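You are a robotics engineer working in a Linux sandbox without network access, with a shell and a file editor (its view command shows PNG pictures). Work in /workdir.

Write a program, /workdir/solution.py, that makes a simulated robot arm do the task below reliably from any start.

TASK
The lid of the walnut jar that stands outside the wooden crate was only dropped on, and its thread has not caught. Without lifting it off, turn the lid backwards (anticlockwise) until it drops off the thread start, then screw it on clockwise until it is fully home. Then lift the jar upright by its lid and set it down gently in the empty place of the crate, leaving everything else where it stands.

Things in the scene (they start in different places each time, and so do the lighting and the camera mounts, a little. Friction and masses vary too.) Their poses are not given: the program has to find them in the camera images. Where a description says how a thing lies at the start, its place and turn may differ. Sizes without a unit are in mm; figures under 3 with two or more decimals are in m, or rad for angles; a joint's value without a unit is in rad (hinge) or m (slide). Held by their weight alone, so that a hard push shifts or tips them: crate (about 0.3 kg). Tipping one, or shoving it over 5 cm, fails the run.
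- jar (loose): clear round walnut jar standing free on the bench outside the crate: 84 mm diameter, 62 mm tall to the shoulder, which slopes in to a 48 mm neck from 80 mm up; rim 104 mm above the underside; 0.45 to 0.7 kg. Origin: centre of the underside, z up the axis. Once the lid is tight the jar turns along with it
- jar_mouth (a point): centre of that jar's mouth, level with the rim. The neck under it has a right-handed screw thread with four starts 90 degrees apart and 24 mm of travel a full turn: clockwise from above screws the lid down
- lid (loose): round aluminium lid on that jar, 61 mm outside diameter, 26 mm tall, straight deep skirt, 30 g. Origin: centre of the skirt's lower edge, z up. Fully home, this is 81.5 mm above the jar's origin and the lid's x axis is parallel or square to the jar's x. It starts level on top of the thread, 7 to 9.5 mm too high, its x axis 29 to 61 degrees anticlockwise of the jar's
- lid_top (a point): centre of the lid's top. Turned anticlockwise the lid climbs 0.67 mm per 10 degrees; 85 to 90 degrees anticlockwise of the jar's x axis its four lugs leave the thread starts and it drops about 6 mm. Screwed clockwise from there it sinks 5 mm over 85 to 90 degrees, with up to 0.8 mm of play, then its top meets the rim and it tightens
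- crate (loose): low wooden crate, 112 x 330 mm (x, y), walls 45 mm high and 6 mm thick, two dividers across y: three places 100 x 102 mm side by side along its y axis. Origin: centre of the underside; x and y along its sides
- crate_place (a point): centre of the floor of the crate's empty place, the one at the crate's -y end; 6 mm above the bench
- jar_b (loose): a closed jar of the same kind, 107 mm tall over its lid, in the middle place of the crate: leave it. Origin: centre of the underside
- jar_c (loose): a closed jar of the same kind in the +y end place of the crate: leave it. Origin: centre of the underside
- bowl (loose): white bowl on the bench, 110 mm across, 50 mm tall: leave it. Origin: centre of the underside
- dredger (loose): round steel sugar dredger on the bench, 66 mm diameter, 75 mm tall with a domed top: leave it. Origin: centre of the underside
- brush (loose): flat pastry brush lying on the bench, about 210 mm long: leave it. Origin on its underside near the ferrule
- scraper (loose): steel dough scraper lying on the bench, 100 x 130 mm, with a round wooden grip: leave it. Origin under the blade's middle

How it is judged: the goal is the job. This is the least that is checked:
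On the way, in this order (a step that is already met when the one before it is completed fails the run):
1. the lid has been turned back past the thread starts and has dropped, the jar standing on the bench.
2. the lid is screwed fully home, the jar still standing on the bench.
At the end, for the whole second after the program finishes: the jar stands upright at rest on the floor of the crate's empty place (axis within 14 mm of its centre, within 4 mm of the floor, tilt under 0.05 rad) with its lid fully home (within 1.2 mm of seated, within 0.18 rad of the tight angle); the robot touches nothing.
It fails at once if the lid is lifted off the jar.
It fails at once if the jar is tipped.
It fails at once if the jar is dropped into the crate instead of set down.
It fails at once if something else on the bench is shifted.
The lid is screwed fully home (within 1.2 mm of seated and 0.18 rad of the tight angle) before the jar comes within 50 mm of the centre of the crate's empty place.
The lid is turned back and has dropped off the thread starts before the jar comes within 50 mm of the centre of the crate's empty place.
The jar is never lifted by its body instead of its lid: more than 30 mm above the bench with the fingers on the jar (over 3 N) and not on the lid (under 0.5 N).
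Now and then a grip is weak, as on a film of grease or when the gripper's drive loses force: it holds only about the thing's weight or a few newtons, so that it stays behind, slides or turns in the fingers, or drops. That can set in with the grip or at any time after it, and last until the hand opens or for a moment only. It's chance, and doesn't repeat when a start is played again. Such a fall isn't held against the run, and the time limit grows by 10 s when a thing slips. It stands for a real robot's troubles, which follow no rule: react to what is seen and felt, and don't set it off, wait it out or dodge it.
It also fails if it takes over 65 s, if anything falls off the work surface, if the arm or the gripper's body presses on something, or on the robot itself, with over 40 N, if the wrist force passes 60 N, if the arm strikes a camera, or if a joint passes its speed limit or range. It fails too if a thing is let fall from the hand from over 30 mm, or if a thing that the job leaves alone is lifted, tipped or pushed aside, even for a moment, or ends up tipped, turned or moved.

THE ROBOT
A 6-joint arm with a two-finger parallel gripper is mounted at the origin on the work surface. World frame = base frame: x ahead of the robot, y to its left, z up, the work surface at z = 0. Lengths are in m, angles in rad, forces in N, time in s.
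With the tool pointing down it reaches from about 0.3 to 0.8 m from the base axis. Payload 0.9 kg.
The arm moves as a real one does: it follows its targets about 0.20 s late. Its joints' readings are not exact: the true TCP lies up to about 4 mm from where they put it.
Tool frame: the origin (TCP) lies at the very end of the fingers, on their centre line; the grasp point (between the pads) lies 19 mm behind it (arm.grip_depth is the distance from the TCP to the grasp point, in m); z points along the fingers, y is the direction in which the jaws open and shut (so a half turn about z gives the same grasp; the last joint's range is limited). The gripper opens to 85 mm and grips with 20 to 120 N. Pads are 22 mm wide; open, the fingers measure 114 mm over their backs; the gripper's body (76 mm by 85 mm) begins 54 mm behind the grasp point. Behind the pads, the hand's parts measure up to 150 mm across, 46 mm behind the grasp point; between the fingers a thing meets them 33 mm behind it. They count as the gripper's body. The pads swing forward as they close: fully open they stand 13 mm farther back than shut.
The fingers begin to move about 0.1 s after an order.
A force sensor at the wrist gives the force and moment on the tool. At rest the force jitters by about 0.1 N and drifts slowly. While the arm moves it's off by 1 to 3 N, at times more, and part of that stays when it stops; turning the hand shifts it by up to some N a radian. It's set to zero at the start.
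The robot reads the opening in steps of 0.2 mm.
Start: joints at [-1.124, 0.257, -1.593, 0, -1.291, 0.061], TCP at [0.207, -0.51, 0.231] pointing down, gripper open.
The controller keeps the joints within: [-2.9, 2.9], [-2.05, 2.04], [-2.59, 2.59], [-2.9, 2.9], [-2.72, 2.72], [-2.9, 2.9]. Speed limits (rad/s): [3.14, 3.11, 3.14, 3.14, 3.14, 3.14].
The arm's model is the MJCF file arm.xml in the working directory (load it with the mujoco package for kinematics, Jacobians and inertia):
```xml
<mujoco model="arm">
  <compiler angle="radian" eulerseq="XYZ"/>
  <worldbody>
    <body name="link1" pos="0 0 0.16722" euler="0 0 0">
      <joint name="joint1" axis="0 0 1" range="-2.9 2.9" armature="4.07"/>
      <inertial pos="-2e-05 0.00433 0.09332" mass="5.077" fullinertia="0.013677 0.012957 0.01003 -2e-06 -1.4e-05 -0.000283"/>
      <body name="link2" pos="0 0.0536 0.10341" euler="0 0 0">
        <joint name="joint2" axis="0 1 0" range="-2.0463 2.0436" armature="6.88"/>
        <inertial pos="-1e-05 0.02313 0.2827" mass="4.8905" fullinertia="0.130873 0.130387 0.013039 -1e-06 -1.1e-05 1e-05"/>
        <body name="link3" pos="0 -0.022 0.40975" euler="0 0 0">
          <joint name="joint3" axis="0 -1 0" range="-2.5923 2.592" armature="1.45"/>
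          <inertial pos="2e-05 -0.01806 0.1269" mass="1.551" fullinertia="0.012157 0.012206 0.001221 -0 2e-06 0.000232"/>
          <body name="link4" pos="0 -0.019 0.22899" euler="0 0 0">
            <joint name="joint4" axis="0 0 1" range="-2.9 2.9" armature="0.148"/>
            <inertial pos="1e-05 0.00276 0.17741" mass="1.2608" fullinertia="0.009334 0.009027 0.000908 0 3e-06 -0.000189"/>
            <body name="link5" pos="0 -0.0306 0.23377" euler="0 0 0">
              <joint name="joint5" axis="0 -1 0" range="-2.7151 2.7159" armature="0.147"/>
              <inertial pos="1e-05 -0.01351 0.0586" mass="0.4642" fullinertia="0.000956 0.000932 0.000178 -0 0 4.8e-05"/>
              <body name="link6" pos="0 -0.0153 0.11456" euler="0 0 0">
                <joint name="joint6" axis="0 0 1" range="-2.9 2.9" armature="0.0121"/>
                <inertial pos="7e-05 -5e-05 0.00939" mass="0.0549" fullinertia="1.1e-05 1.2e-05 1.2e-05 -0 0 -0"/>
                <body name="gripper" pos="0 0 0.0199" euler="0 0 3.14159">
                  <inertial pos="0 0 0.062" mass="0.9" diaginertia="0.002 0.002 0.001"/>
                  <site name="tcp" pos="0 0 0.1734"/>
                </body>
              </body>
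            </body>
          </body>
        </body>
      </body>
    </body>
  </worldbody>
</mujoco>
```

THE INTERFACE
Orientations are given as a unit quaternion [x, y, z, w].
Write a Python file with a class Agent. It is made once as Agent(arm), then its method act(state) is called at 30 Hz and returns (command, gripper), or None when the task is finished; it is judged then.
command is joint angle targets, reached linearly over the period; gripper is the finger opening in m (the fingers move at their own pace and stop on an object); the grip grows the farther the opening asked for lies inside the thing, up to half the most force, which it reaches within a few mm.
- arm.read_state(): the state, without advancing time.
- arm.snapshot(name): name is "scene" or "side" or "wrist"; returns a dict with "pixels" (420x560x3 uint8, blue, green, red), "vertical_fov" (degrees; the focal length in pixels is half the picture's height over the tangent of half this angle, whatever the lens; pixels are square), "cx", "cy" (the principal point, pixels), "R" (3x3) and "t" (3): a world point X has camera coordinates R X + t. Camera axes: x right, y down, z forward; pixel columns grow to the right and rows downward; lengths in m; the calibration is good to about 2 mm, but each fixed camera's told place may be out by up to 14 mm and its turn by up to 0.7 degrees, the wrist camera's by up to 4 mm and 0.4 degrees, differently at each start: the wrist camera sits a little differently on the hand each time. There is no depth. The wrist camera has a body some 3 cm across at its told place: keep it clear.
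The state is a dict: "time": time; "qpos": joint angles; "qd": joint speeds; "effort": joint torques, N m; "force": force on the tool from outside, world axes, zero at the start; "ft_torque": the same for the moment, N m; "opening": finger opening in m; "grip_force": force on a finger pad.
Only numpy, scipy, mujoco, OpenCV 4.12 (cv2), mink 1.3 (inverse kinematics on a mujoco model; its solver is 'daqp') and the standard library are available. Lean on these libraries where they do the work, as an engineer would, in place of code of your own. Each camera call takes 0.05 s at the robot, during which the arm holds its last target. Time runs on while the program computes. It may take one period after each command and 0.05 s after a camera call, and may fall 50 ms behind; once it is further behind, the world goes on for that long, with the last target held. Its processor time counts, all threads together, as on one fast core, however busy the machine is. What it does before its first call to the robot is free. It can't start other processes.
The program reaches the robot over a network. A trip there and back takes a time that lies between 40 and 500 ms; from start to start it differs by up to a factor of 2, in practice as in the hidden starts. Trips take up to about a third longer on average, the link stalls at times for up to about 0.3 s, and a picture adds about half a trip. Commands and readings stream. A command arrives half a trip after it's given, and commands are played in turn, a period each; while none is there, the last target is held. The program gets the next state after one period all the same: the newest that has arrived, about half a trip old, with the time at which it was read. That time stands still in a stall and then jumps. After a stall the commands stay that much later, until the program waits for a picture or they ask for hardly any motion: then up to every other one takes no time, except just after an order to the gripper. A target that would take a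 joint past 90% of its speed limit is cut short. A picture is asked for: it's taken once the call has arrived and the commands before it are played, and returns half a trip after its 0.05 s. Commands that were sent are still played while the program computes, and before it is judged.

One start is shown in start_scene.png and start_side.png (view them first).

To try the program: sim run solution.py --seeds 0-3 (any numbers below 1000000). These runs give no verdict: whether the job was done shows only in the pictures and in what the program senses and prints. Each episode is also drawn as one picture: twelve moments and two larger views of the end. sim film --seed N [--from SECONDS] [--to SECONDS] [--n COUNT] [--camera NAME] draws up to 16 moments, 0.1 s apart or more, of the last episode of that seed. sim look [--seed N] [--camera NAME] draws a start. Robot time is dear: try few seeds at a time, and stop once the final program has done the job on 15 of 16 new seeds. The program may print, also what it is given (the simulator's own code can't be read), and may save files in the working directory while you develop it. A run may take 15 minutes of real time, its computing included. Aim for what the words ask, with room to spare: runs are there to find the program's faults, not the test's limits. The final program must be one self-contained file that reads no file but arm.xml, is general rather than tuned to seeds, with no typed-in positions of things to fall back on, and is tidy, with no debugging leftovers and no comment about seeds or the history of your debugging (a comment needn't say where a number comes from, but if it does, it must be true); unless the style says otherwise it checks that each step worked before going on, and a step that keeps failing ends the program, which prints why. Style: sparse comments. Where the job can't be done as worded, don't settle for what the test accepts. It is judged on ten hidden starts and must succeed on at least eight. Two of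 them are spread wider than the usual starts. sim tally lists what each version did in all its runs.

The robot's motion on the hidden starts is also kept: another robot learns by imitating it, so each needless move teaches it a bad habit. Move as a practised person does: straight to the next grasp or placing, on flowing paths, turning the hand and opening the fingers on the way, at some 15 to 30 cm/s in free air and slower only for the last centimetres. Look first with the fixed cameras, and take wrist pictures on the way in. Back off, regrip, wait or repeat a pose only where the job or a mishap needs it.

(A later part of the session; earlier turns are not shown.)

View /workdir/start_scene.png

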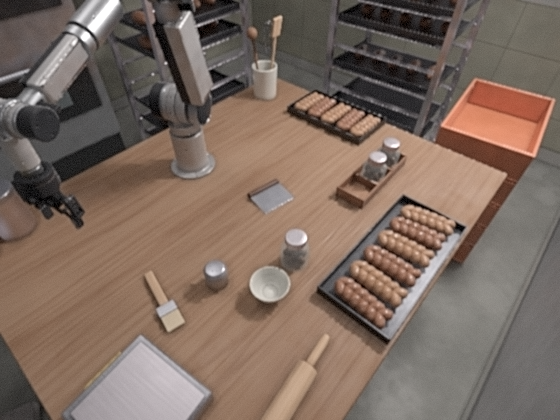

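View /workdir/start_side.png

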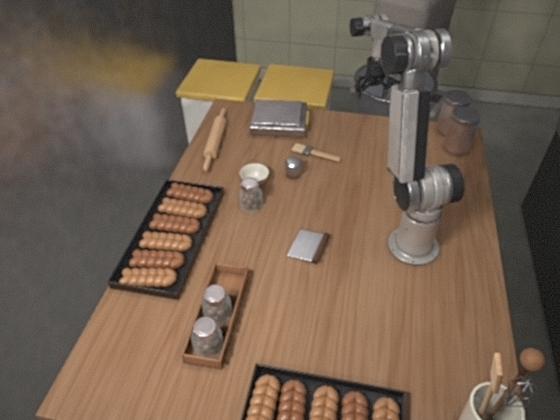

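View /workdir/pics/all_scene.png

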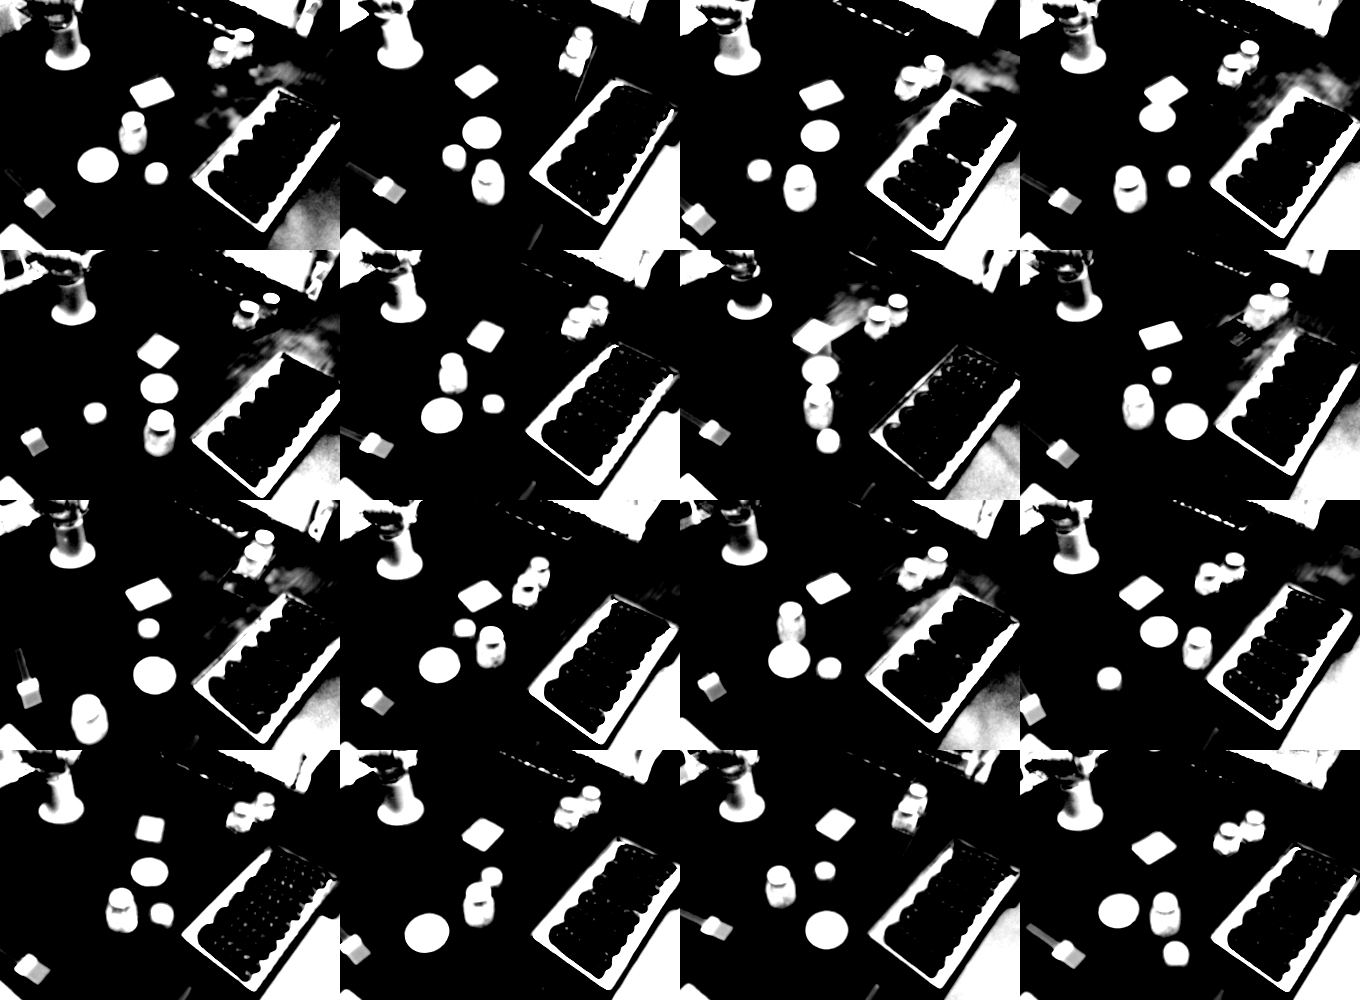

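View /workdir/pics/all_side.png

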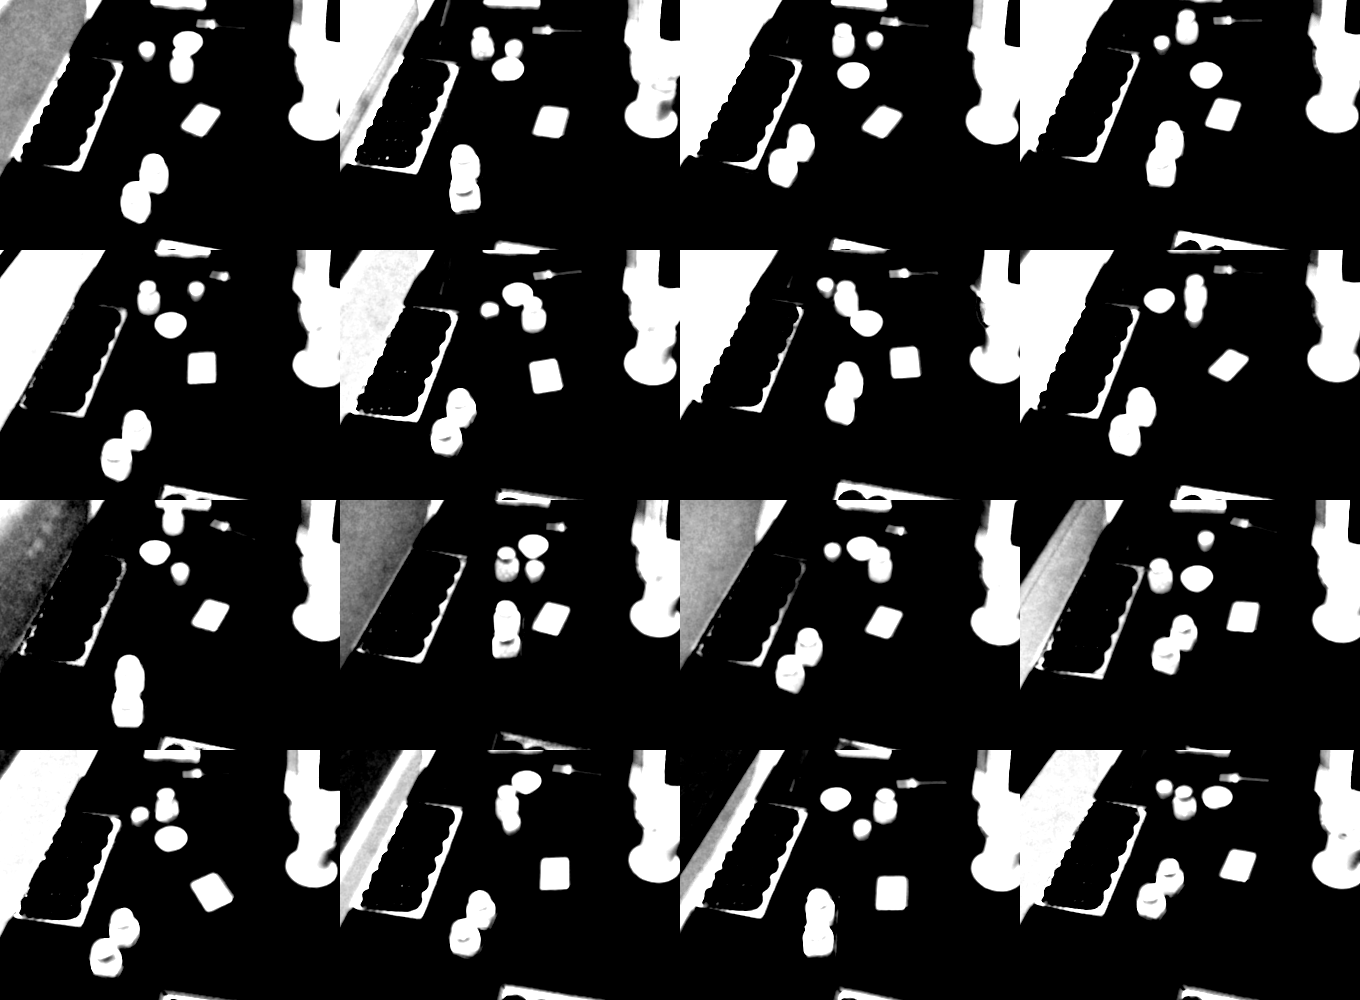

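```bash
cd /workdir; cat > dev/vis.py <<'E'
import cv2, numpy as np
from scipy import ndimage, optimize
cv2.setNumThreads(1)

class View:
    def __init__(self, shot):
        self.pixels = shot["pixels"]
        self.R, self.t = np.array(shot["R"]), np.array(shot["t"])
        self.eye = -self.R.T @ self.t
        self.f = self.pixels.shape[0] / 2 / np.tan(np.radians(shot["vertical_fov"]) / 2)
        self.c = np.array([shot["cx"], shot["cy"]])
        self.smooth = cv2.GaussianBlur(self.pixels.astype("f4"), (0, 0), 0.8)

    def project(self, points):
        p = points @ self.R.T + self.t
        return p[..., :2] / p[..., 2:] * self.f + self.c

    def on_plane(self, uv, z):
        ray = np.concatenate([(uv - self.c) / self.f, np.ones_like(uv[..., :1])], -1) @ self.R
        return self.eye + ray * (z - self.eye[2]) / ray[..., 2:]

    def sample(self, image, points):
        uv = self.project(points).astype("f4")
        out = cv2.remap(image, uv.reshape(len(uv), -1, 2), None, cv2.INTER_LINEAR, borderMode=cv2.BORDER_REPLICATE)
        return out.reshape(uv.shape[:-1] + image.shape[2:])

    def greyness(self):
        im = self.smooth
        warmth = (im[..., 2] - im[..., 0]) / (im.sum(2) + 15)
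        small = cv2.resize(np.clip(warmth * 600, 0, 255).astype("u1"), None, fx=0.25, fy=0.25, interpolation=cv2.INTER_AREA)
        wood = cv2.resize(cv2.medianBlur(small, 31), im.shape[1::-1]).astype("f4") / 600
        return np.clip((0.85 - warmth / np.maximum(wood, 0.06)) / 0.35, 0, 1)

FREE_JAR = [(0.004, 0.041), (0.062, 0.042), (0.116, 0.0305)]
CRATED_JAR = [(0.045, 0.040), (0.068, 0.042), (0.1135, 0.0305)]

def silhouette_score(view, grey, xy, rings):
    base = np.c_[xy, np.zeros(len(xy))]
    sight = base + [0, 0, 0.06] - view.eye
    sight /= np.linalg.norm(sight, axis=1, keepdims=True)
    across = np.cross(sight, [0, 0, 1.0])
    across /= np.linalg.norm(across, axis=1, keepdims=True)
    up = np.cross(across, sight)
    a = np.linspace(0, 2 * np.pi, 20, endpoint=False)[:, None]
    normal = np.cos(a) * across[:, None] + np.sin(a) * up[:, None]
    flat = np.linalg.norm(normal[..., :2], axis=-1, keepdims=True)
    z, r = np.array(rings).T
    k = np.argmax(normal[..., 2:] * z + flat * r, -1)
    edge = base[:, None] + np.concatenate([normal[..., :2] / flat * r[k][..., None], z[k][..., None]], -1)
    middle = edge.mean(1, keepdims=True)
    inner = view.sample(grey, edge - 0.006 * normal)
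    outer = view.sample(grey, edge + 0.006 * normal)
    core = view.sample(grey, (edge + middle) / 2)
    return (inner * (1 - outer)).mean(1) * 0.6 + 0.4*np.minimum(inner.mean(1), core.mean(1))**2
E
cat > dev/t1.py <<'E'
import sys,pickle,time; sys.path.insert(0,'dev')
from vis import *
xs=np.arange(0.0,0.85,.007); ys=np.arange(-.8,.8,.007)
G=np.stack(np.meshgrid(xs,ys,indexing='ij'),-1); r=np.linalg.norm(G,axis=-1); ok=(r>.28)&(r<.85)
out=[]
for s in range(18):
    d=pickle.load(open(f'data/s{s}.pkl','rb')); t=time.process_time()
    V=[View(d[n]) for n in('scene','side')]; g=[v.greyness() for v in V]
    line=''
    for rings in (FREE_JAR,CRATED_JAR):
        M=[]
        for v,gg in zip(V,g):
            m=np.zeros(ok.shape); 
            c=ok&(v.sample(gg,np.dstack([G,np.full(ok.shape,.085)]))>.4)
            m[c]=silhouette_score(v,gg,G[c],rings); M.append(m)
        S=np.sqrt(np.prod([ndimage.maximum_filter(m,5) for m in M],0)); S=ndimage.uniform_filter(S,3)
        for k in range(4):
            i=np.unravel_index(S.argmax(),S.shape); line+=' (%.2f %5.2f) %.2f'%(*G[i],S[i]); S[np.linalg.norm(G-G[i],axis=-1)<.07]=0
        line+=' |'
    print(s,line,'%.2f'%(time.process_time()-t))
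E
python dev/t1.py
```

```text
0  (0.48 -0.12) 0.77 (0.53 -0.58) 0.62 (0.49  0.48) 0.60 (0.46  0.38) 0.59 | (0.50  0.48) 0.67 (0.48 -0.11) 0.67 (0.47  0.38) 0.66 (0.52 -0.58) 0.62 | 0.21
1  (0.65 -0.23) 0.76 (0.55  0.42) 0.67 (0.56  0.33) 0.67 (0.55 -0.59) 0.57 | (0.64 -0.23) 0.76 (0.57  0.32) 0.71 (0.54  0.43) 0.69 (0.54 -0.12) 0.55 | 0.18
2  (0.59 -0.25) 0.86 (0.53 -0.57) 0.62 (0.62  0.38) 0.52 (0.61  0.29) 0.52 | (0.59 -0.25) 0.76 (0.62  0.39) 0.74 (0.60  0.27) 0.71 (0.53 -0.58) 0.60 | 0.18
3  (0.57 -0.30) 0.86 (0.50  0.36) 0.63 (0.50  0.26) 0.60 (0.55 -0.64) 0.58 | (0.50  0.25) 0.74 (0.58 -0.31) 0.72 (0.50  0.38) 0.71 (0.46 -0.04) 0.69 | 0.18
4  (0.64 -0.18) 0.79 (0.52 -0.58) 0.63 (0.52  0.41) 0.55 (0.55  0.52) 0.54 | (0.64 -0.18) 0.71 (0.52  0.40) 0.70 (0.52 -0.58) 0.61 (0.55  0.52) 0.58 | 0.16
5  (0.43 -0.13) 0.81 (0.53 -0.58) 0.66 (0.59  0.42) 0.54 (0.60 -0.58) 0.53 | (0.59  0.43) 0.75 (0.58  0.31) 0.73 (0.43 -0.13) 0.70 (0.53 -0.59) 0.61 | 0.15
6  (0.56 -0.18) 0.74 (0.47  0.32) 0.61 (0.54 -0.62) 0.58 (0.46  0.23) 0.57 | (0.56 -0.18) 0.68 (0.46  0.22) 0.66 (0.47  0.33) 0.64 (0.54 -0.62) 0.58 | 0.15
7  (0.52 -0.22) 0.82 (0.60  0.44) 0.72 (0.58  0.34) 0.69 (0.53 -0.58) 0.60 | (0.52 -0.22) 0.73 (0.60  0.45) 0.70 (0.58  0.33) 0.67 (0.53 -0.62) 0.59 | 0.16
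8  (0.54  0.47) 0.74 (0.61 -0.41) 0.72 (0.56  0.38) 0.63 (0.55 -0.63) 0.53 | (0.54  0.48) 0.68 (0.56  0.37) 0.66 (0.60 -0.39) 0.66 (0.64 -0.20) 0.54 | 0.16
9  (0.48  0.19) 0.64 (0.53 -0.55) 0.62 (0.55 -0.07) 0.61 (0.46  0.26) 0.59 | (0.46  0.29) 0.68 (0.55 -0.07) 0.67 (0.49  0.19) 0.67 (0.52 -0.55) 0.61 | 0.15
10  (0.43 -0.13) 0.74 (0.53 -0.56) 0.65 (0.66 -0.53) 0.54 (0.60  0.42) 0.49 | (0.60  0.41) 0.78 (0.58  0.31) 0.74 (0.45 -0.13) 0.71 (0.53 -0.56) 0.65 | 0.16
11  (0.64 -0.08) 0.63 (0.54 -0.60) 0.59 (0.61 -0.58) 0.48 (0.54  0.26) 0.44 | (0.50  0.17) 0.72 (0.54  0.27) 0.69 (0.65 -0.08) 0.68 (0.55 -0.62) 0.57 | 0.12
12  (0.56 -0.20) 0.80 (0.55 -0.61) 0.60 (0.61  0.47) 0.53 (0.58  0.36) 0.46 | (0.58  0.37) 0.74 (0.57 -0.20) 0.70 (0.60  0.47) 0.69 (0.55 -0.62) 0.58 | 0.18
13  (0.54 -0.16) 0.76 (0.53 -0.59) 0.57 (0.55  0.43) 0.54 (0.53  0.32) 0.48 | (0.55  0.43) 0.75 (0.53  0.32) 0.74 (0.55 -0.16) 0.69 (0.53 -0.62) 0.56 | 0.16
14  (0.43 -0.18) 0.77 (0.54 -0.62) 0.59 (0.52  0.42) 0.56 (0.53  0.35) 0.50 | (0.43 -0.18) 0.72 (0.63 -0.18) 0.69 (0.51  0.44) 0.69 (0.54  0.33) 0.64 | 0.12
15  (0.57 -0.16) 0.72 (0.53 -0.58) 0.60 (0.61 -0.57) 0.52 (0.54  0.20) 0.47 | (0.54  0.20) 0.81 (0.57  0.31) 0.78 (0.58 -0.16) 0.77 (0.53 -0.59) 0.57 | 0.11
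16  (0.54 -0.24) 0.87 (0.55 -0.63) 0.61 (0.59  0.44) 0.49 (0.59  0.34) 0.42 | (0.60  0.45) 0.79 (0.58  0.33) 0.78 (0.55 -0.22) 0.73 (0.68 -0.20) 0.64 | 0.13
17  (0.36 -0.30) 0.80 (0.55  0.39) 0.66 (0.54  0.29) 0.66 (0.55 -0.63) 0.59 | (0.55  0.40) 0.73 (0.36 -0.30) 0.73 (0.55  0.29) 0.65 (0.45 -0.10) 0.59 | 0.12
```

```bash
cd /workdir; python - <<'E'
s=open('dev/vis.py').read()
s=s[:s.index("    inner = view.sample")]+'''    inner = view.sample(grey, edge - 0.009 * normal)
    outer = view.sample(grey, edge + 0.006 * normal)
    core = view.sample(grey, (edge + middle) / 2)
    body = view.sample(view.smooth, base[:, None] + np.array([0, 0, 0.045]) + 0.018 * normal).min(2).mean(1)
    around = view.sample(view.smooth, edge + 0.012 * normal).max(2).mean(1)
    return (inner * (1 - outer)).mean(1) * core.mean(1) * np.clip(2.6 - 2 * body / around, 0, 1)
'''
open('dev/vis.py','w').write(s)
E
python dev/t1.py
```

```text
0  (0.48 -0.11) 0.74 (0.46  0.38) 0.48 (0.49  0.48) 0.42 (0.52 -0.58) 0.29 | (0.48 -0.11) 0.49 (0.49  0.50) 0.49 (0.47  0.38) 0.41 (0.52 -0.58) 0.29 | 0.24
1  (0.65 -0.24) 0.83 (0.56  0.33) 0.56 (0.54  0.43) 0.54 (0.27 -0.80) 0.21 | (0.65 -0.24) 0.60 (0.54  0.44) 0.55 (0.57  0.31) 0.54 (0.54 -0.11) 0.28 | 0.21
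2  (0.59 -0.25) 0.86 (0.60  0.29) 0.53 (0.62  0.38) 0.50 (0.53 -0.58) 0.23 | (0.60 -0.25) 0.62 (0.62  0.39) 0.60 (0.60  0.27) 0.51 (0.53 -0.58) 0.22 | 0.20
3  (0.57 -0.30) 0.86 (0.50  0.26) 0.62 (0.51  0.36) 0.59 (0.54 -0.64) 0.26 | (0.58 -0.31) 0.60 (0.50  0.38) 0.57 (0.52  0.25) 0.53 (0.29 -0.79) 0.28 | 0.20
4  (0.64 -0.18) 0.79 (0.52  0.41) 0.48 (0.55  0.52) 0.41 (0.52 -0.58) 0.26 | (0.64 -0.18) 0.58 (0.51  0.42) 0.49 (0.54  0.52) 0.44 (0.53 -0.61) 0.25 | 0.20
5  (0.43 -0.13) 0.81 (0.58  0.31) 0.55 (0.60  0.42) 0.48 (0.53 -0.58) 0.26 | (0.60  0.43) 0.63 (0.58  0.31) 0.55 (0.43 -0.12) 0.52 (0.47 -0.18) 0.29 | 0.28
6  (0.57 -0.18) 0.69 (0.46  0.23) 0.60 (0.47  0.33) 0.50 (0.32  0.12) 0.27 | (0.57 -0.18) 0.50 (0.46  0.34) 0.49 (0.46  0.22) 0.46 (0.54 -0.63) 0.24 | 0.27
7  (0.52 -0.22) 0.82 (0.58  0.35) 0.56 (0.60  0.45) 0.56 (0.53 -0.60) 0.26 | (0.52 -0.22) 0.62 (0.59  0.45) 0.51 (0.57  0.33) 0.37 (0.53 -0.62) 0.26 | 0.19
8  (0.61 -0.41) 0.54 (0.56  0.38) 0.49 (0.49 -0.06) 0.22 (0.55  0.48) 0.19 | (0.60 -0.39) 0.40 (0.57  0.36) 0.37 (0.54  0.49) 0.35 (0.27 -0.79) 0.29 | 0.20
9  (0.55 -0.07) 0.76 (0.48  0.19) 0.54 (0.46  0.27) 0.44 (0.52 -0.55) 0.29 | (0.55 -0.07) 0.61 (0.46  0.29) 0.54 (0.48  0.19) 0.47 (0.48 -0.13) 0.28 | 0.20
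10  (0.44 -0.13) 0.71 (0.58  0.31) 0.61 (0.60  0.42) 0.55 (0.53 -0.56) 0.23 | (0.61  0.43) 0.65 (0.59  0.30) 0.57 (0.43 -0.13) 0.56 (0.49 -0.17) 0.27 | 0.20
11  (0.64 -0.08) 0.73 (0.50  0.17) 0.53 (0.54  0.26) 0.51 (0.53 -0.62) 0.25 | (0.50  0.17) 0.60 (0.65 -0.09) 0.59 (0.54  0.28) 0.59 (0.54 -0.62) 0.24 | 0.29
12  (0.56 -0.20) 0.83 (0.60  0.47) 0.59 (0.57  0.37) 0.44 (0.55 -0.63) 0.23 | (0.60  0.48) 0.58 (0.57 -0.20) 0.57 (0.58  0.37) 0.56 (0.53 -0.02) 0.31 | 0.24
13  (0.54 -0.16) 0.66 (0.55  0.43) 0.50 (0.53  0.33) 0.49 (0.53 -0.09) 0.29 | (0.55  0.44) 0.64 (0.53  0.32) 0.57 (0.55 -0.17) 0.53 (0.53 -0.10) 0.37 | 0.19
14  (0.43 -0.18) 0.82 (0.53  0.33) 0.38 (0.51  0.44) 0.36 (0.54 -0.62) 0.30 | (0.43 -0.18) 0.59 (0.51  0.45) 0.52 (0.53  0.33) 0.43 (0.63 -0.17) 0.34 | 0.18
15  (0.57 -0.16) 0.85 (0.57  0.31) 0.56 (0.54  0.20) 0.55 (0.53 -0.58) 0.31 | (0.54  0.20) 0.69 (0.57  0.31) 0.68 (0.57 -0.16) 0.65 (0.53 -0.59) 0.28 | 0.22
16  (0.54 -0.24) 0.89 (0.59  0.45) 0.53 (0.59  0.34) 0.45 (0.55 -0.62) 0.28 | (0.59  0.45) 0.71 (0.59  0.33) 0.68 (0.55 -0.25) 0.60 (0.68 -0.19) 0.35 | 0.32
17  (0.36 -0.30) 0.83 (0.54  0.29) 0.64 (0.56  0.40) 0.57 (0.54 -0.62) 0.21 | (0.36 -0.30) 0.60 (0.55  0.40) 0.56 (0.55  0.28) 0.45 (0.27 -0.79) 0.26 | 0.21
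```

```bash
cd /workdir; cat >> dev/vis.py <<'E'

def survey(views):
    G=np.stack(np.meshgrid(np.arange(0.0,0.85,.007),np.arange(-.8,.8,.007),indexing='ij'),-1); r=np.linalg.norm(G,axis=-1); ok=(r>.28)&(r<.85)
    g=[v.greyness() for v in views]; res=[]
    for rings in (FREE_JAR,CRATED_JAR):
        M=[]
        for v,gg in zip(views,g):
            m=np.zeros(ok.shape); 
            c=ok&(v.sample(gg,np.dstack([G,np.full(ok.shape,.085)]))>.4)
            m[c]=silhouette_score(v,gg,G[c],rings); M.append(m)
        S=np.sqrt(np.prod([ndimage.maximum_filter(m,5) for m in M],0)); S=ndimage.uniform_filter(S,3)
        L=[]
        for k in range(4):
            i=np.unravel_index(S.argmax(),S.shape); L.append(G[i]); S[np.linalg.norm(G-G[i],axis=-1)<.07]=0
        res.append(L)
    jar=res[0][0]; p=sorted([a for a in res[1][:3] if np.linalg.norm(a-jar)>.05],key=lambda a:a[1])
    u=p[1]-p[0]; u/=np.linalg.norm(u)
    return jar,(p[0]+p[1])/2-u*.162,u
E
cat > dev/core.py <<'E'
import mujoco, mink, numpy as np
DT=1/30
class Kin:
    def __init__(s,q):
        s.m=mujoco.MjModel.from_xml_path('arm.xml'); s.cfg=mink.Configuration(s.m,q); s.probe=mink.Configuration(s.m)
        s.task=mink.FrameTask('tcp','site',1.0,1.0)
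    def pose(s,q):
        s.probe.update(q); T=s.probe.get_transform_frame_to_world('tcp','site').as_matrix()
        return np.r_[T[:3,3],np.arctan2(T[1,0],T[0,0])]
    def T(s,q):
        s.probe.update(q); return s.probe.get_transform_frame_to_world('tcp','site').as_matrix()
    def solve(s,p):
        c,n=np.cos(p[3]),np.sin(p[3]); T=np.eye(4); T[:3,:3]=[[c,n,0],[n,-c,0],[0,0,-1]]; T[:3,3]=p[:3]
        s.task.set_target(mink.SE3.from_matrix(T))
        for _ in range(3): s.cfg.integrate_inplace(mink.solve_ik(s.cfg,[s.task],1.0,'daqp',damping=1e-8),1.0)
        return s.cfg.q
E
cat > dev/e1.py <<'E'
import sys,pickle,time; sys.path.insert(0,'/workdir/dev')
from vis import *; from core import *
class Agent:
    def __init__(s,arm): s.arm=arm; s.g=None; s.log=[]; s.shots=[]; s.grip=.085
    def act(s,st):
        s.st=st
        if s.g is None:
            s.k=Kin(st['qpos']); s.p=s.k.pose(st['qpos']); print(s.p); s.g=s.run()
        try: next(s.g)
        except StopIteration:
            fn='/workdir/data/e_%d.pkl'%(time.time()*1000%1e9); pickle.dump((s.log,s.shots),open(fn,'wb')); print(fn); return None
        s.log.append((st,s.p.copy(),s.grip)); return s.k.solve(s.p),s.grip
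    def move(s,g,T):
        a=s.p.copy(); n=int(T*30)
        for i in range(1,n+1):
            u=i/n; s.p=a+(np.array(g)-a)*u**3*(10-15*u+6*u*u); yield
    def wait(s,T):
        for i in range(int(T*30)): yield
    def snap(s,n='wrist'):
        c=s.arm.snapshot(n); c['st']=s.arm.read_state(); c['i']=len(s.log); s.shots.append(c); return View(c)
    def run(s):
        jar,place,u=survey([s.snap('scene'),s.snap('side')]); print(jar,place,u); y0=s.p[3]
        s.snap()
        Y=y0+1.0+.7
        yield from s.move([*jar,.2,Y],2.2); s.snap(); yield from s.wait(.4); s.snap()
        yield from s.move([*jar,.15,Y],.7); yield from s.wait(.3); s.snap()
        yield from s.move([*jar,.15,Y-1.5],1.2); yield from s.wait(.3); s.snap()
        yield from s.move([*(jar+[.05,.05]),.17,Y-1.5],.8); yield from s.wait(.3); s.snap()
        yield from s.move([*(place-u*.1),.18,Y-.7],1.5); yield from s.wait(.3); s.snap()
        yield from s.move([*(place-u*.1),.18,Y+.8],1.2); yield from s.wait(.3); s.snap()
        yield from s.move([*(place),.18,Y+.8],.8); yield from s.wait(.3); s.snap()
E
cat > dev/run.sh <<'E'
#!/bin/bash
# run.sh prog seeds tag
cd /workdir; sim run $1 --seeds $2 | tee dev/last.log; python - $3 <<'P'
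import re,os,sys
t=open('dev/last.log').read()
for blk in re.split(r'(?m)^(?=seed \d+:)',t):
    m=re.match(r'seed (\d+):.*?(/workdir/data/e_\d+.pkl)',blk,re.S)
    if m: os.rename(m[2],f'data/{sys.argv[1]}_{m[1]}.pkl')
P
E
chmod +x dev/run.sh; dev/run.sh dev/e1.py 0-1 e1
python - <<'E'
import pickle,cv2,numpy as np
for s in (0,1):
    L,S=pickle.load(open(f'/workdir/data/e1_{s}.pkl','rb')); ims=[c['pixels'] for c in S[2:11]]
    cv2.imwrite(f'/workdir/pics/w{s}.png',np.vstack([np.hstack(ims[i:i+3]) for i in (0,3,6)]))
E
```

View /workdir/pics/w0.png

View /workdir/pics/w1.png

```text
seed 0: ran (13.96 s, 0.14 s of it while the program computed)
  peaks (forces smoothed over 0.04 s; joint_speed as a share of its limit): {'wrist_N': 0.79, 'joint_speed': 0.67}
  printed:
    [ 0.2068617  -0.50929326  0.23073694 -1.18501454]
    [ 0.476 -0.114] [0.45134678 0.27596506] [0.17378533 0.98478356]
    /workdir/data/e_217958396.pkl
seed 1: ran (13.95 s, 0.12 s of it while the program computed)
  peaks (forces smoothed over 0.04 s; joint_speed as a share of its limit): {'wrist_N': 0.77, 'joint_speed': 0.67}
  printed:
    [ 0.20686171 -0.50929234  0.23073519 -1.18501676]
    [ 0.651 -0.24 ] [0.59985831 0.2199101 ] [-0.26764386  0.96351791]
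    /workdir/data/e_217958640.pkl
seed 0 drawn, picture: /workdir/pics/film_20_0.png
seed 1 drawn, picture: /workdir/pics/film_20_1.png
2 run
```

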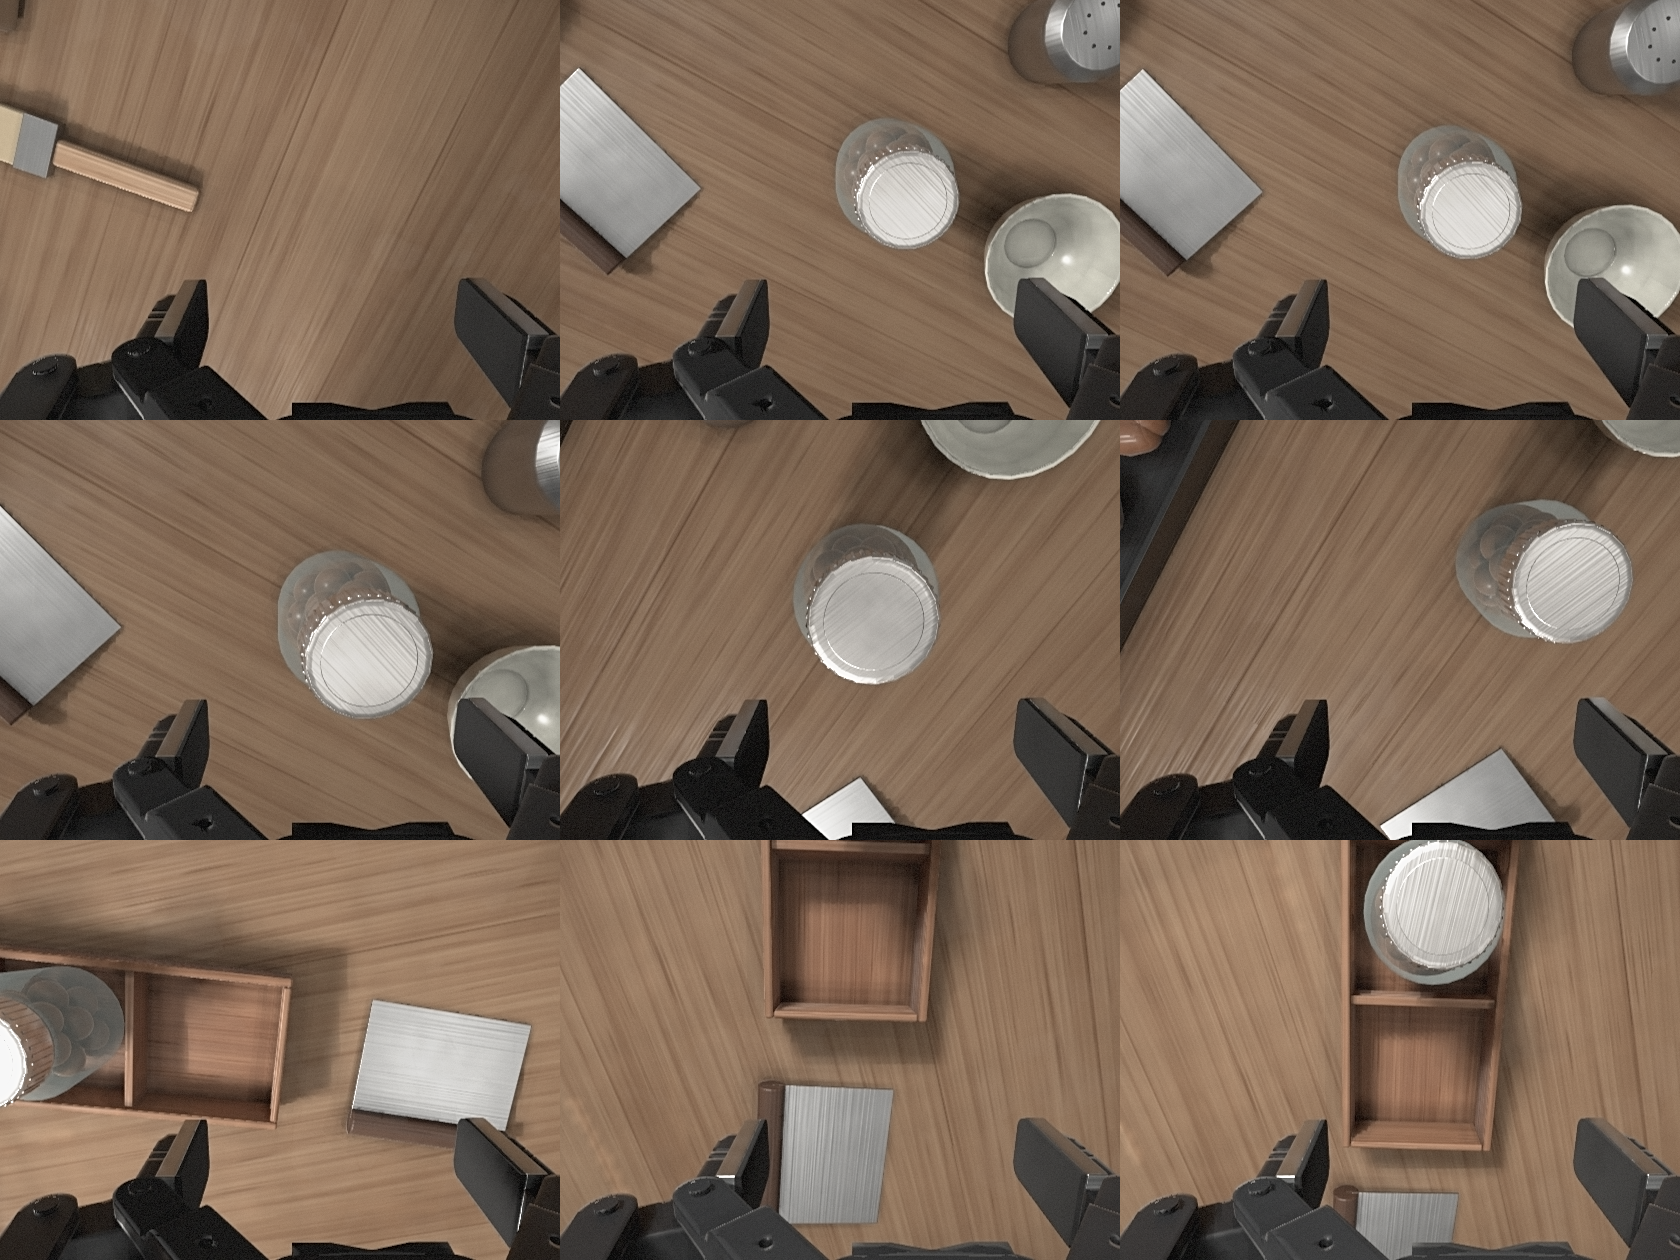

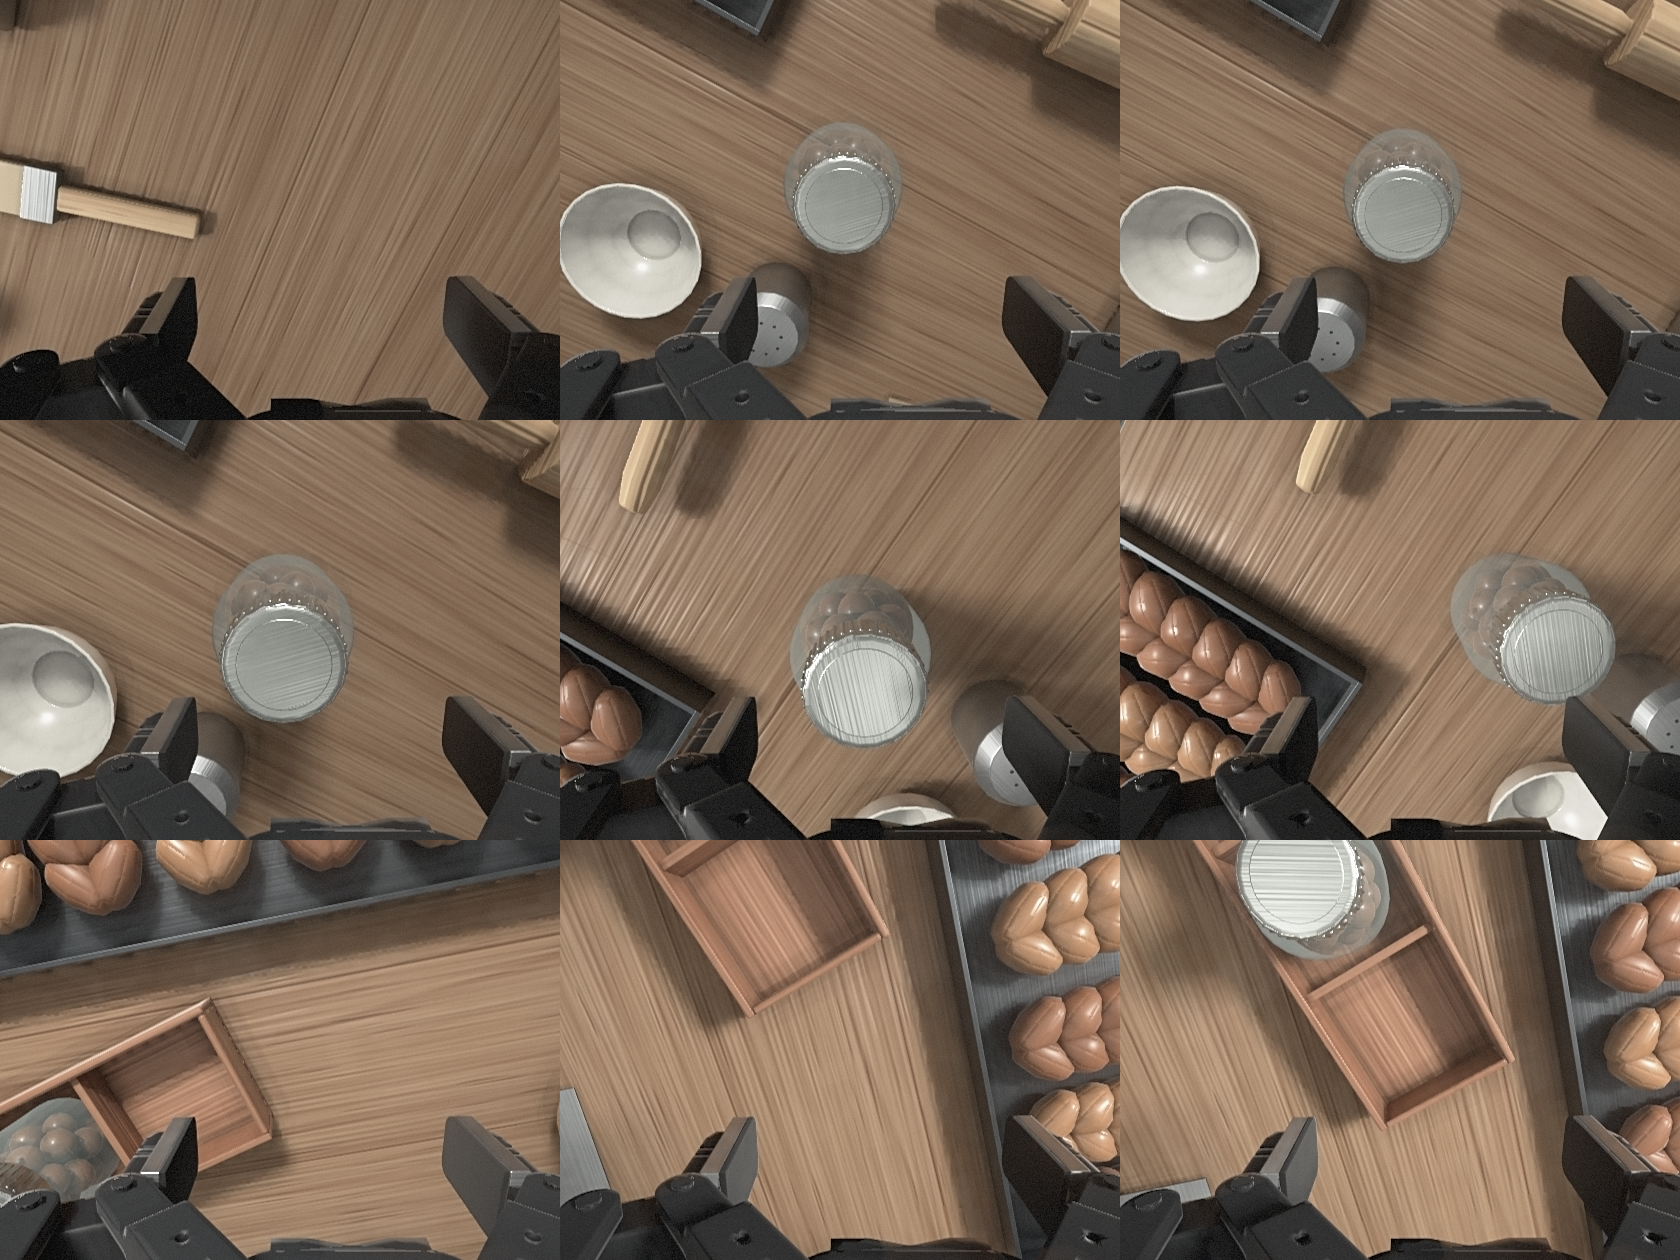

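```bash
cd /workdir; cat > dev/t2.py <<'E'
import sys,pickle; sys.path.insert(0,'dev')
from vis import *; from core import *
np.set_printoptions(precision=4,suppress=True,linewidth=200)
rows=[]
for s in (0,1):
    L,S=pickle.load(open(f'data/e1_{s}.pkl','rb')); k=Kin(L[0][0]['qpos'])
    for c in S[2:]:
        v=View(c); T=k.T(c['st']['qpos']); print(c['i'],c['st']['time'],T[:3,:3].T@(v.eye-T[:3,3]), k.pose(c['st']['qpos'])-L[max(c['i']-1,0)][1], c['st']['force'],c['st']['ft_torque'])
    print(v.R@T[:3,:3])
    r=[]
    for i,(x,y) in ((5,[(365,235),(283,240)][s]),(6,[(312,200),(303,268)][s])):
        r.append(cv2.resize(S[i]['pixels'][y-90:y+90,x-90:x+90],None,fx=3,fy=3,interpolation=cv2.INTER_CUBIC))
    p=cv2.convertScaleAbs(S[2]['pixels'],alpha=1.6)
    r.append(cv2.resize(np.vstack([p[260:350,130:250],p[260:350,420:540]]),None,fx=3,fy=3,interpolation=cv2.INTER_CUBIC))
    rows.append(np.hstack(r))
cv2.imwrite('pics/z.png',np.vstack(rows))
for i in range(0,110,3): st,p,g=L[i]; print(i,'%.3f'%st['time'],p,k.pose(st['qpos']),st['force'])
E
python dev/t2.py
```

View /workdir/pics/z.png

```text
0 0.5833 [ 0.0648 -0.0149 -0.1433] [-0.     -0.     -0.     -0.0001] [-0.0461  0.0471 -0.0709] [ 0.0059 -0.0004 -0.0058]
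66 2.9917 [ 0.0622 -0.0133 -0.1438] [-0.0022 -0.0021  0.0004 -0.0098] [-4.1239 -3.6322  0.0096] [-0.0882  0.1323  0.0486]
78 3.575 [ 0.0647 -0.0148 -0.1433] [-0.0001 -0.0001  0.     -0.0003] [-4.2471 -3.2035 -0.0419] [-0.099   0.1521  0.0398]
108 4.7667 [ 0.0648 -0.0148 -0.1436] [ 0.0002 -0.      0.0005  0.    ] [-4.362  -3.3738 -0.0053] [-0.099   0.1363  0.045 ]
153 6.4417 [ 0.0647 -0.0151 -0.1433] [0.    0.    0.    0.003] [-0.8057  0.2034 -0.0772] [0.0044 0.0199 0.0008]
186 7.7083 [ 0.0647 -0.0146 -0.1431] [-0.0003 -0.0004 -0.     -0.0005] [-0.6938  0.3458 -0.0882] [0.0147 0.0246 0.0037]
240 9.675 [ 0.0649 -0.0146 -0.1433] [ 0.0003 -0.0005 -0.     -0.0017] [-3.1247 -1.3224  0.1257] [-0.0405  0.1209  0.0296]
285 11.35 [ 0.0648 -0.0147 -0.1433] [ 0.     -0.     -0.     -0.0029] [-3.4554 -5.8056 -0.1237] [-0.198   0.1144  0.0569]
318 12.6167 [ 0.0644 -0.015  -0.1432] [-0.     -0.0007  0.0003 -0.0005] [-3.1622 -5.5643  0.1798] [-0.1959  0.1182  0.0658]
[[-0.0003  1.      0.0008]
 [-0.9649 -0.0001 -0.2626]
 [-0.2626 -0.0008  0.9649]]
0 0.5917 [ 0.0648 -0.0149 -0.1433] [-0.     -0.      0.     -0.0001] [-0.0483 -0.0183  0.0045] [-0.0131 -0.0029  0.0118]
66 2.9667 [ 0.0621 -0.0146 -0.1439] [-0.0028 -0.0012  0.0009 -0.0103] [-0.0649  3.6335  0.0601] [ 0.0172 -0.0057  0.0543]
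78 3.55 [ 0.0647 -0.0148 -0.1433] [-0.0001 -0.0001  0.0001 -0.0002] [ 0.3295  3.7542 -0.0236] [ 0.003  -0.003   0.0576]
108 4.7333 [ 0.0648 -0.0149 -0.1435] [ 0.0001 -0.      0.0006 -0.    ] [0.3441 3.5496 0.161 ] [0.0216 0.0069 0.0573]
153 6.4167 [ 0.0647 -0.0151 -0.1433] [0.    0.    0.    0.003] [0.2443 0.5146 0.1676] [-0.0023 -0.0219 -0.0009]
186 7.7 [ 0.0647 -0.0147 -0.1431] [-0.0003 -0.0005  0.     -0.0005] [0.3982 0.2313 0.1055] [0.0002 0.0052 0.0054]
240 9.6667 [ 0.0649 -0.0146 -0.1432] [ 0.0002 -0.001  -0.0001 -0.0019] [1.1424 2.0223 0.078 ] [ 0.0114 -0.0113  0.0316]
285 11.325 [ 0.0648 -0.0147 -0.1433] [ 0.     -0.0001 -0.     -0.0036] [-1.3103  4.2644 -0.0189] [0.0208 0.0106 0.0531]
318 12.6167 [ 0.0645 -0.0149 -0.1438] [ 0.0005 -0.0007  0.0006 -0.0008] [-1.2322  4.3134  0.3182] [0.0334 0.0146 0.0558]
[[-0.0002  1.      0.0001]
 [-0.965  -0.0002 -0.2621]
 [-0.2621 -0.0002  0.965 ]]
0 0.000 [ 0.2069 -0.5093  0.2307 -1.185 ] [ 0.2069 -0.5093  0.2307 -1.185 ] [0. 0. 0.]
3 0.675 [ 0.2078 -0.5087  0.2307 -1.1816] [ 0.2069 -0.5093  0.2307 -1.185 ] [-0.0836  0.0137 -0.0214]
6 0.783 [ 0.2114 -0.5066  0.2304 -1.1678] [ 0.2069 -0.5093  0.2307 -1.185 ] [-0.0007  0.0325 -0.0184]
9 0.892 [ 0.219  -0.5019  0.2299 -1.1385] [ 0.2069 -0.5093  0.2307 -1.185 ] [ 0.0339 -0.071  -0.1866]
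12 0.992 [ 0.2316 -0.4943  0.229  -1.0905] [ 0.2079 -0.5088  0.2311 -1.1797] [-0.2643 -0.254   0.2667]
15 1.092 [ 0.2494 -0.4835  0.2278 -1.0223] [ 0.2121 -0.5063  0.2308 -1.1634] [-1.34    0.3437  0.1674]
18 1.192 [ 0.2723 -0.4696  0.2262 -0.9344] [ 0.2203 -0.5013  0.23   -1.1321] [-0.8642 -0.1179 -0.6697]
21 1.292 [ 0.3001 -0.4528  0.2243 -0.8282] [ 0.2332 -0.4936  0.229  -1.0833] [-0.4545 -0.4317  1.4948]
24 1.392 [ 0.3319 -0.4335  0.2221 -0.7065] [ 0.2504 -0.4833  0.2279 -1.0182] [ 1.1768  1.1474 -0.4918]
27 1.467 [ 0.3668 -0.4123  0.2197 -0.5728] [ 0.2661 -0.4741  0.227  -0.9586] [ 0.4996  1.6009 -1.4762]
30 1.592 [ 0.4038 -0.3899  0.2171 -0.4314] [ 0.2982 -0.4551  0.226  -0.8358] [-1.3613  3.0448 -1.4966]
33 1.683 [ 0.4415 -0.367   0.2145 -0.2868] [ 0.3244 -0.4378  0.2246 -0.7329] [-0.52    1.1638  0.0742]
36 1.783 [ 0.4789 -0.3443  0.2119 -0.1437] [ 0.3562 -0.4181  0.2221 -0.609 ] [-1.3634  2.1055  1.2842]
39 1.892 [ 0.5146 -0.3227  0.2094 -0.007 ] [ 0.3945 -0.3954  0.2197 -0.4626] [-0.299   1.3668  2.3936]
42 1.983 [ 0.5476 -0.3027  0.2072  0.1192] [ 0.4288 -0.3757  0.2176 -0.3336] [-0.2795  2.0155  0.5878]
45 2.083 [ 0.5768 -0.285   0.2051  0.2309] [ 0.4661 -0.3537  0.2152 -0.1927] [3.149  3.9037 0.2549]
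48 2.192 [ 0.6014 -0.2701  0.2034  0.3252] [ 0.5047 -0.3301  0.2126 -0.0452] [ 3.3111  5.5963 -1.4277]
51 2.283 [ 0.621  -0.2582  0.2021  0.4   ] [ 0.5351 -0.3113  0.2105  0.0712] [3.3792 3.5331 2.0767]
54 2.392 [ 0.6352 -0.2496  0.2011  0.4546] [ 0.5674 -0.2912  0.2081  0.1948] [1.944  4.1128 1.6369]
57 2.467 [ 0.6445 -0.244   0.2005  0.4899] [ 0.5869 -0.279   0.2066  0.2693] [ 1.3582  2.613  -0.0597]
60 2.583 [ 0.6493 -0.241   0.2001  0.5084] [ 0.6118 -0.2632  0.2046  0.365 ] [ 1.5343  5.1191 -0.3189]
63 2.692 [ 0.6509 -0.2401  0.2     0.5145] [ 0.6289 -0.2524  0.2031  0.4306] [0.8308 2.867  0.8364]
66 2.792 [ 0.651 -0.24   0.2    0.515] [ 0.6394 -0.2457  0.2022  0.4715] [0.4333 3.7937 1.4475]
69 3.075 [ 0.651 -0.24   0.2    0.515] [ 0.6498 -0.2406  0.2005  0.5108] [ 0.2917  3.4539 -0.1135]
72 3.175 [ 0.651 -0.24   0.2    0.515] [ 0.6504 -0.2405  0.2005  0.5129] [ 0.3886  3.5104 -0.02  ]
75 3.275 [ 0.651 -0.24   0.2    0.515] [ 0.6506 -0.2404  0.2004  0.5139] [ 0.4565  3.6366 -0.132 ]
78 3.375 [ 0.651  -0.24    0.1999  0.515 ] [ 0.6508 -0.2403  0.2002  0.5144] [ 0.1477  3.5936 -0.0432]
81 3.650 [ 0.651  -0.24    0.1975  0.515 ] [ 0.651  -0.24    0.2     0.5149] [ 0.3016  3.6648 -0.1227]
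84 3.758 [ 0.651  -0.24    0.1895  0.515 ] [ 0.651  -0.24    0.2     0.5149] [ 0.3456  3.6275 -0.1376]
87 3.850 [ 0.651  -0.24    0.1772  0.515 ] [ 0.651  -0.24    0.1998  0.515 ] [ 0.3877  3.8525 -0.1879]
90 3.950 [ 0.651  -0.24    0.1643  0.515 ] [ 0.6519 -0.2403  0.1983  0.515 ] [-0.4427  3.2912 -0.6749]
93 4.058 [ 0.651  -0.24    0.1546  0.515 ] [ 0.6522 -0.2403  0.1903  0.515 ] [0.9066 4.1391 0.6057]
96 4.158 [ 0.651  -0.24    0.1504  0.515 ] [ 0.6516 -0.2402  0.1786  0.515 ] [0.8267 3.7229 0.6359]
99 4.258 [ 0.651 -0.24   0.15   0.515] [ 0.6511 -0.24    0.1666  0.515 ] [ 0.5009  2.532  -0.1335]
102 4.350 [ 0.651 -0.24   0.15   0.515] [ 0.6508 -0.2399  0.1581  0.515 ] [0.8801 3.2511 0.1834]
105 4.450 [ 0.651 -0.24   0.15   0.515] [ 0.6508 -0.2399  0.1531  0.515 ] [0.1367 3.475  0.0558]
108 4.558 [ 0.651  -0.24    0.15    0.5147] [ 0.651  -0.24    0.1513  0.515 ] [0.5101 3.5243 0.115 ]
```

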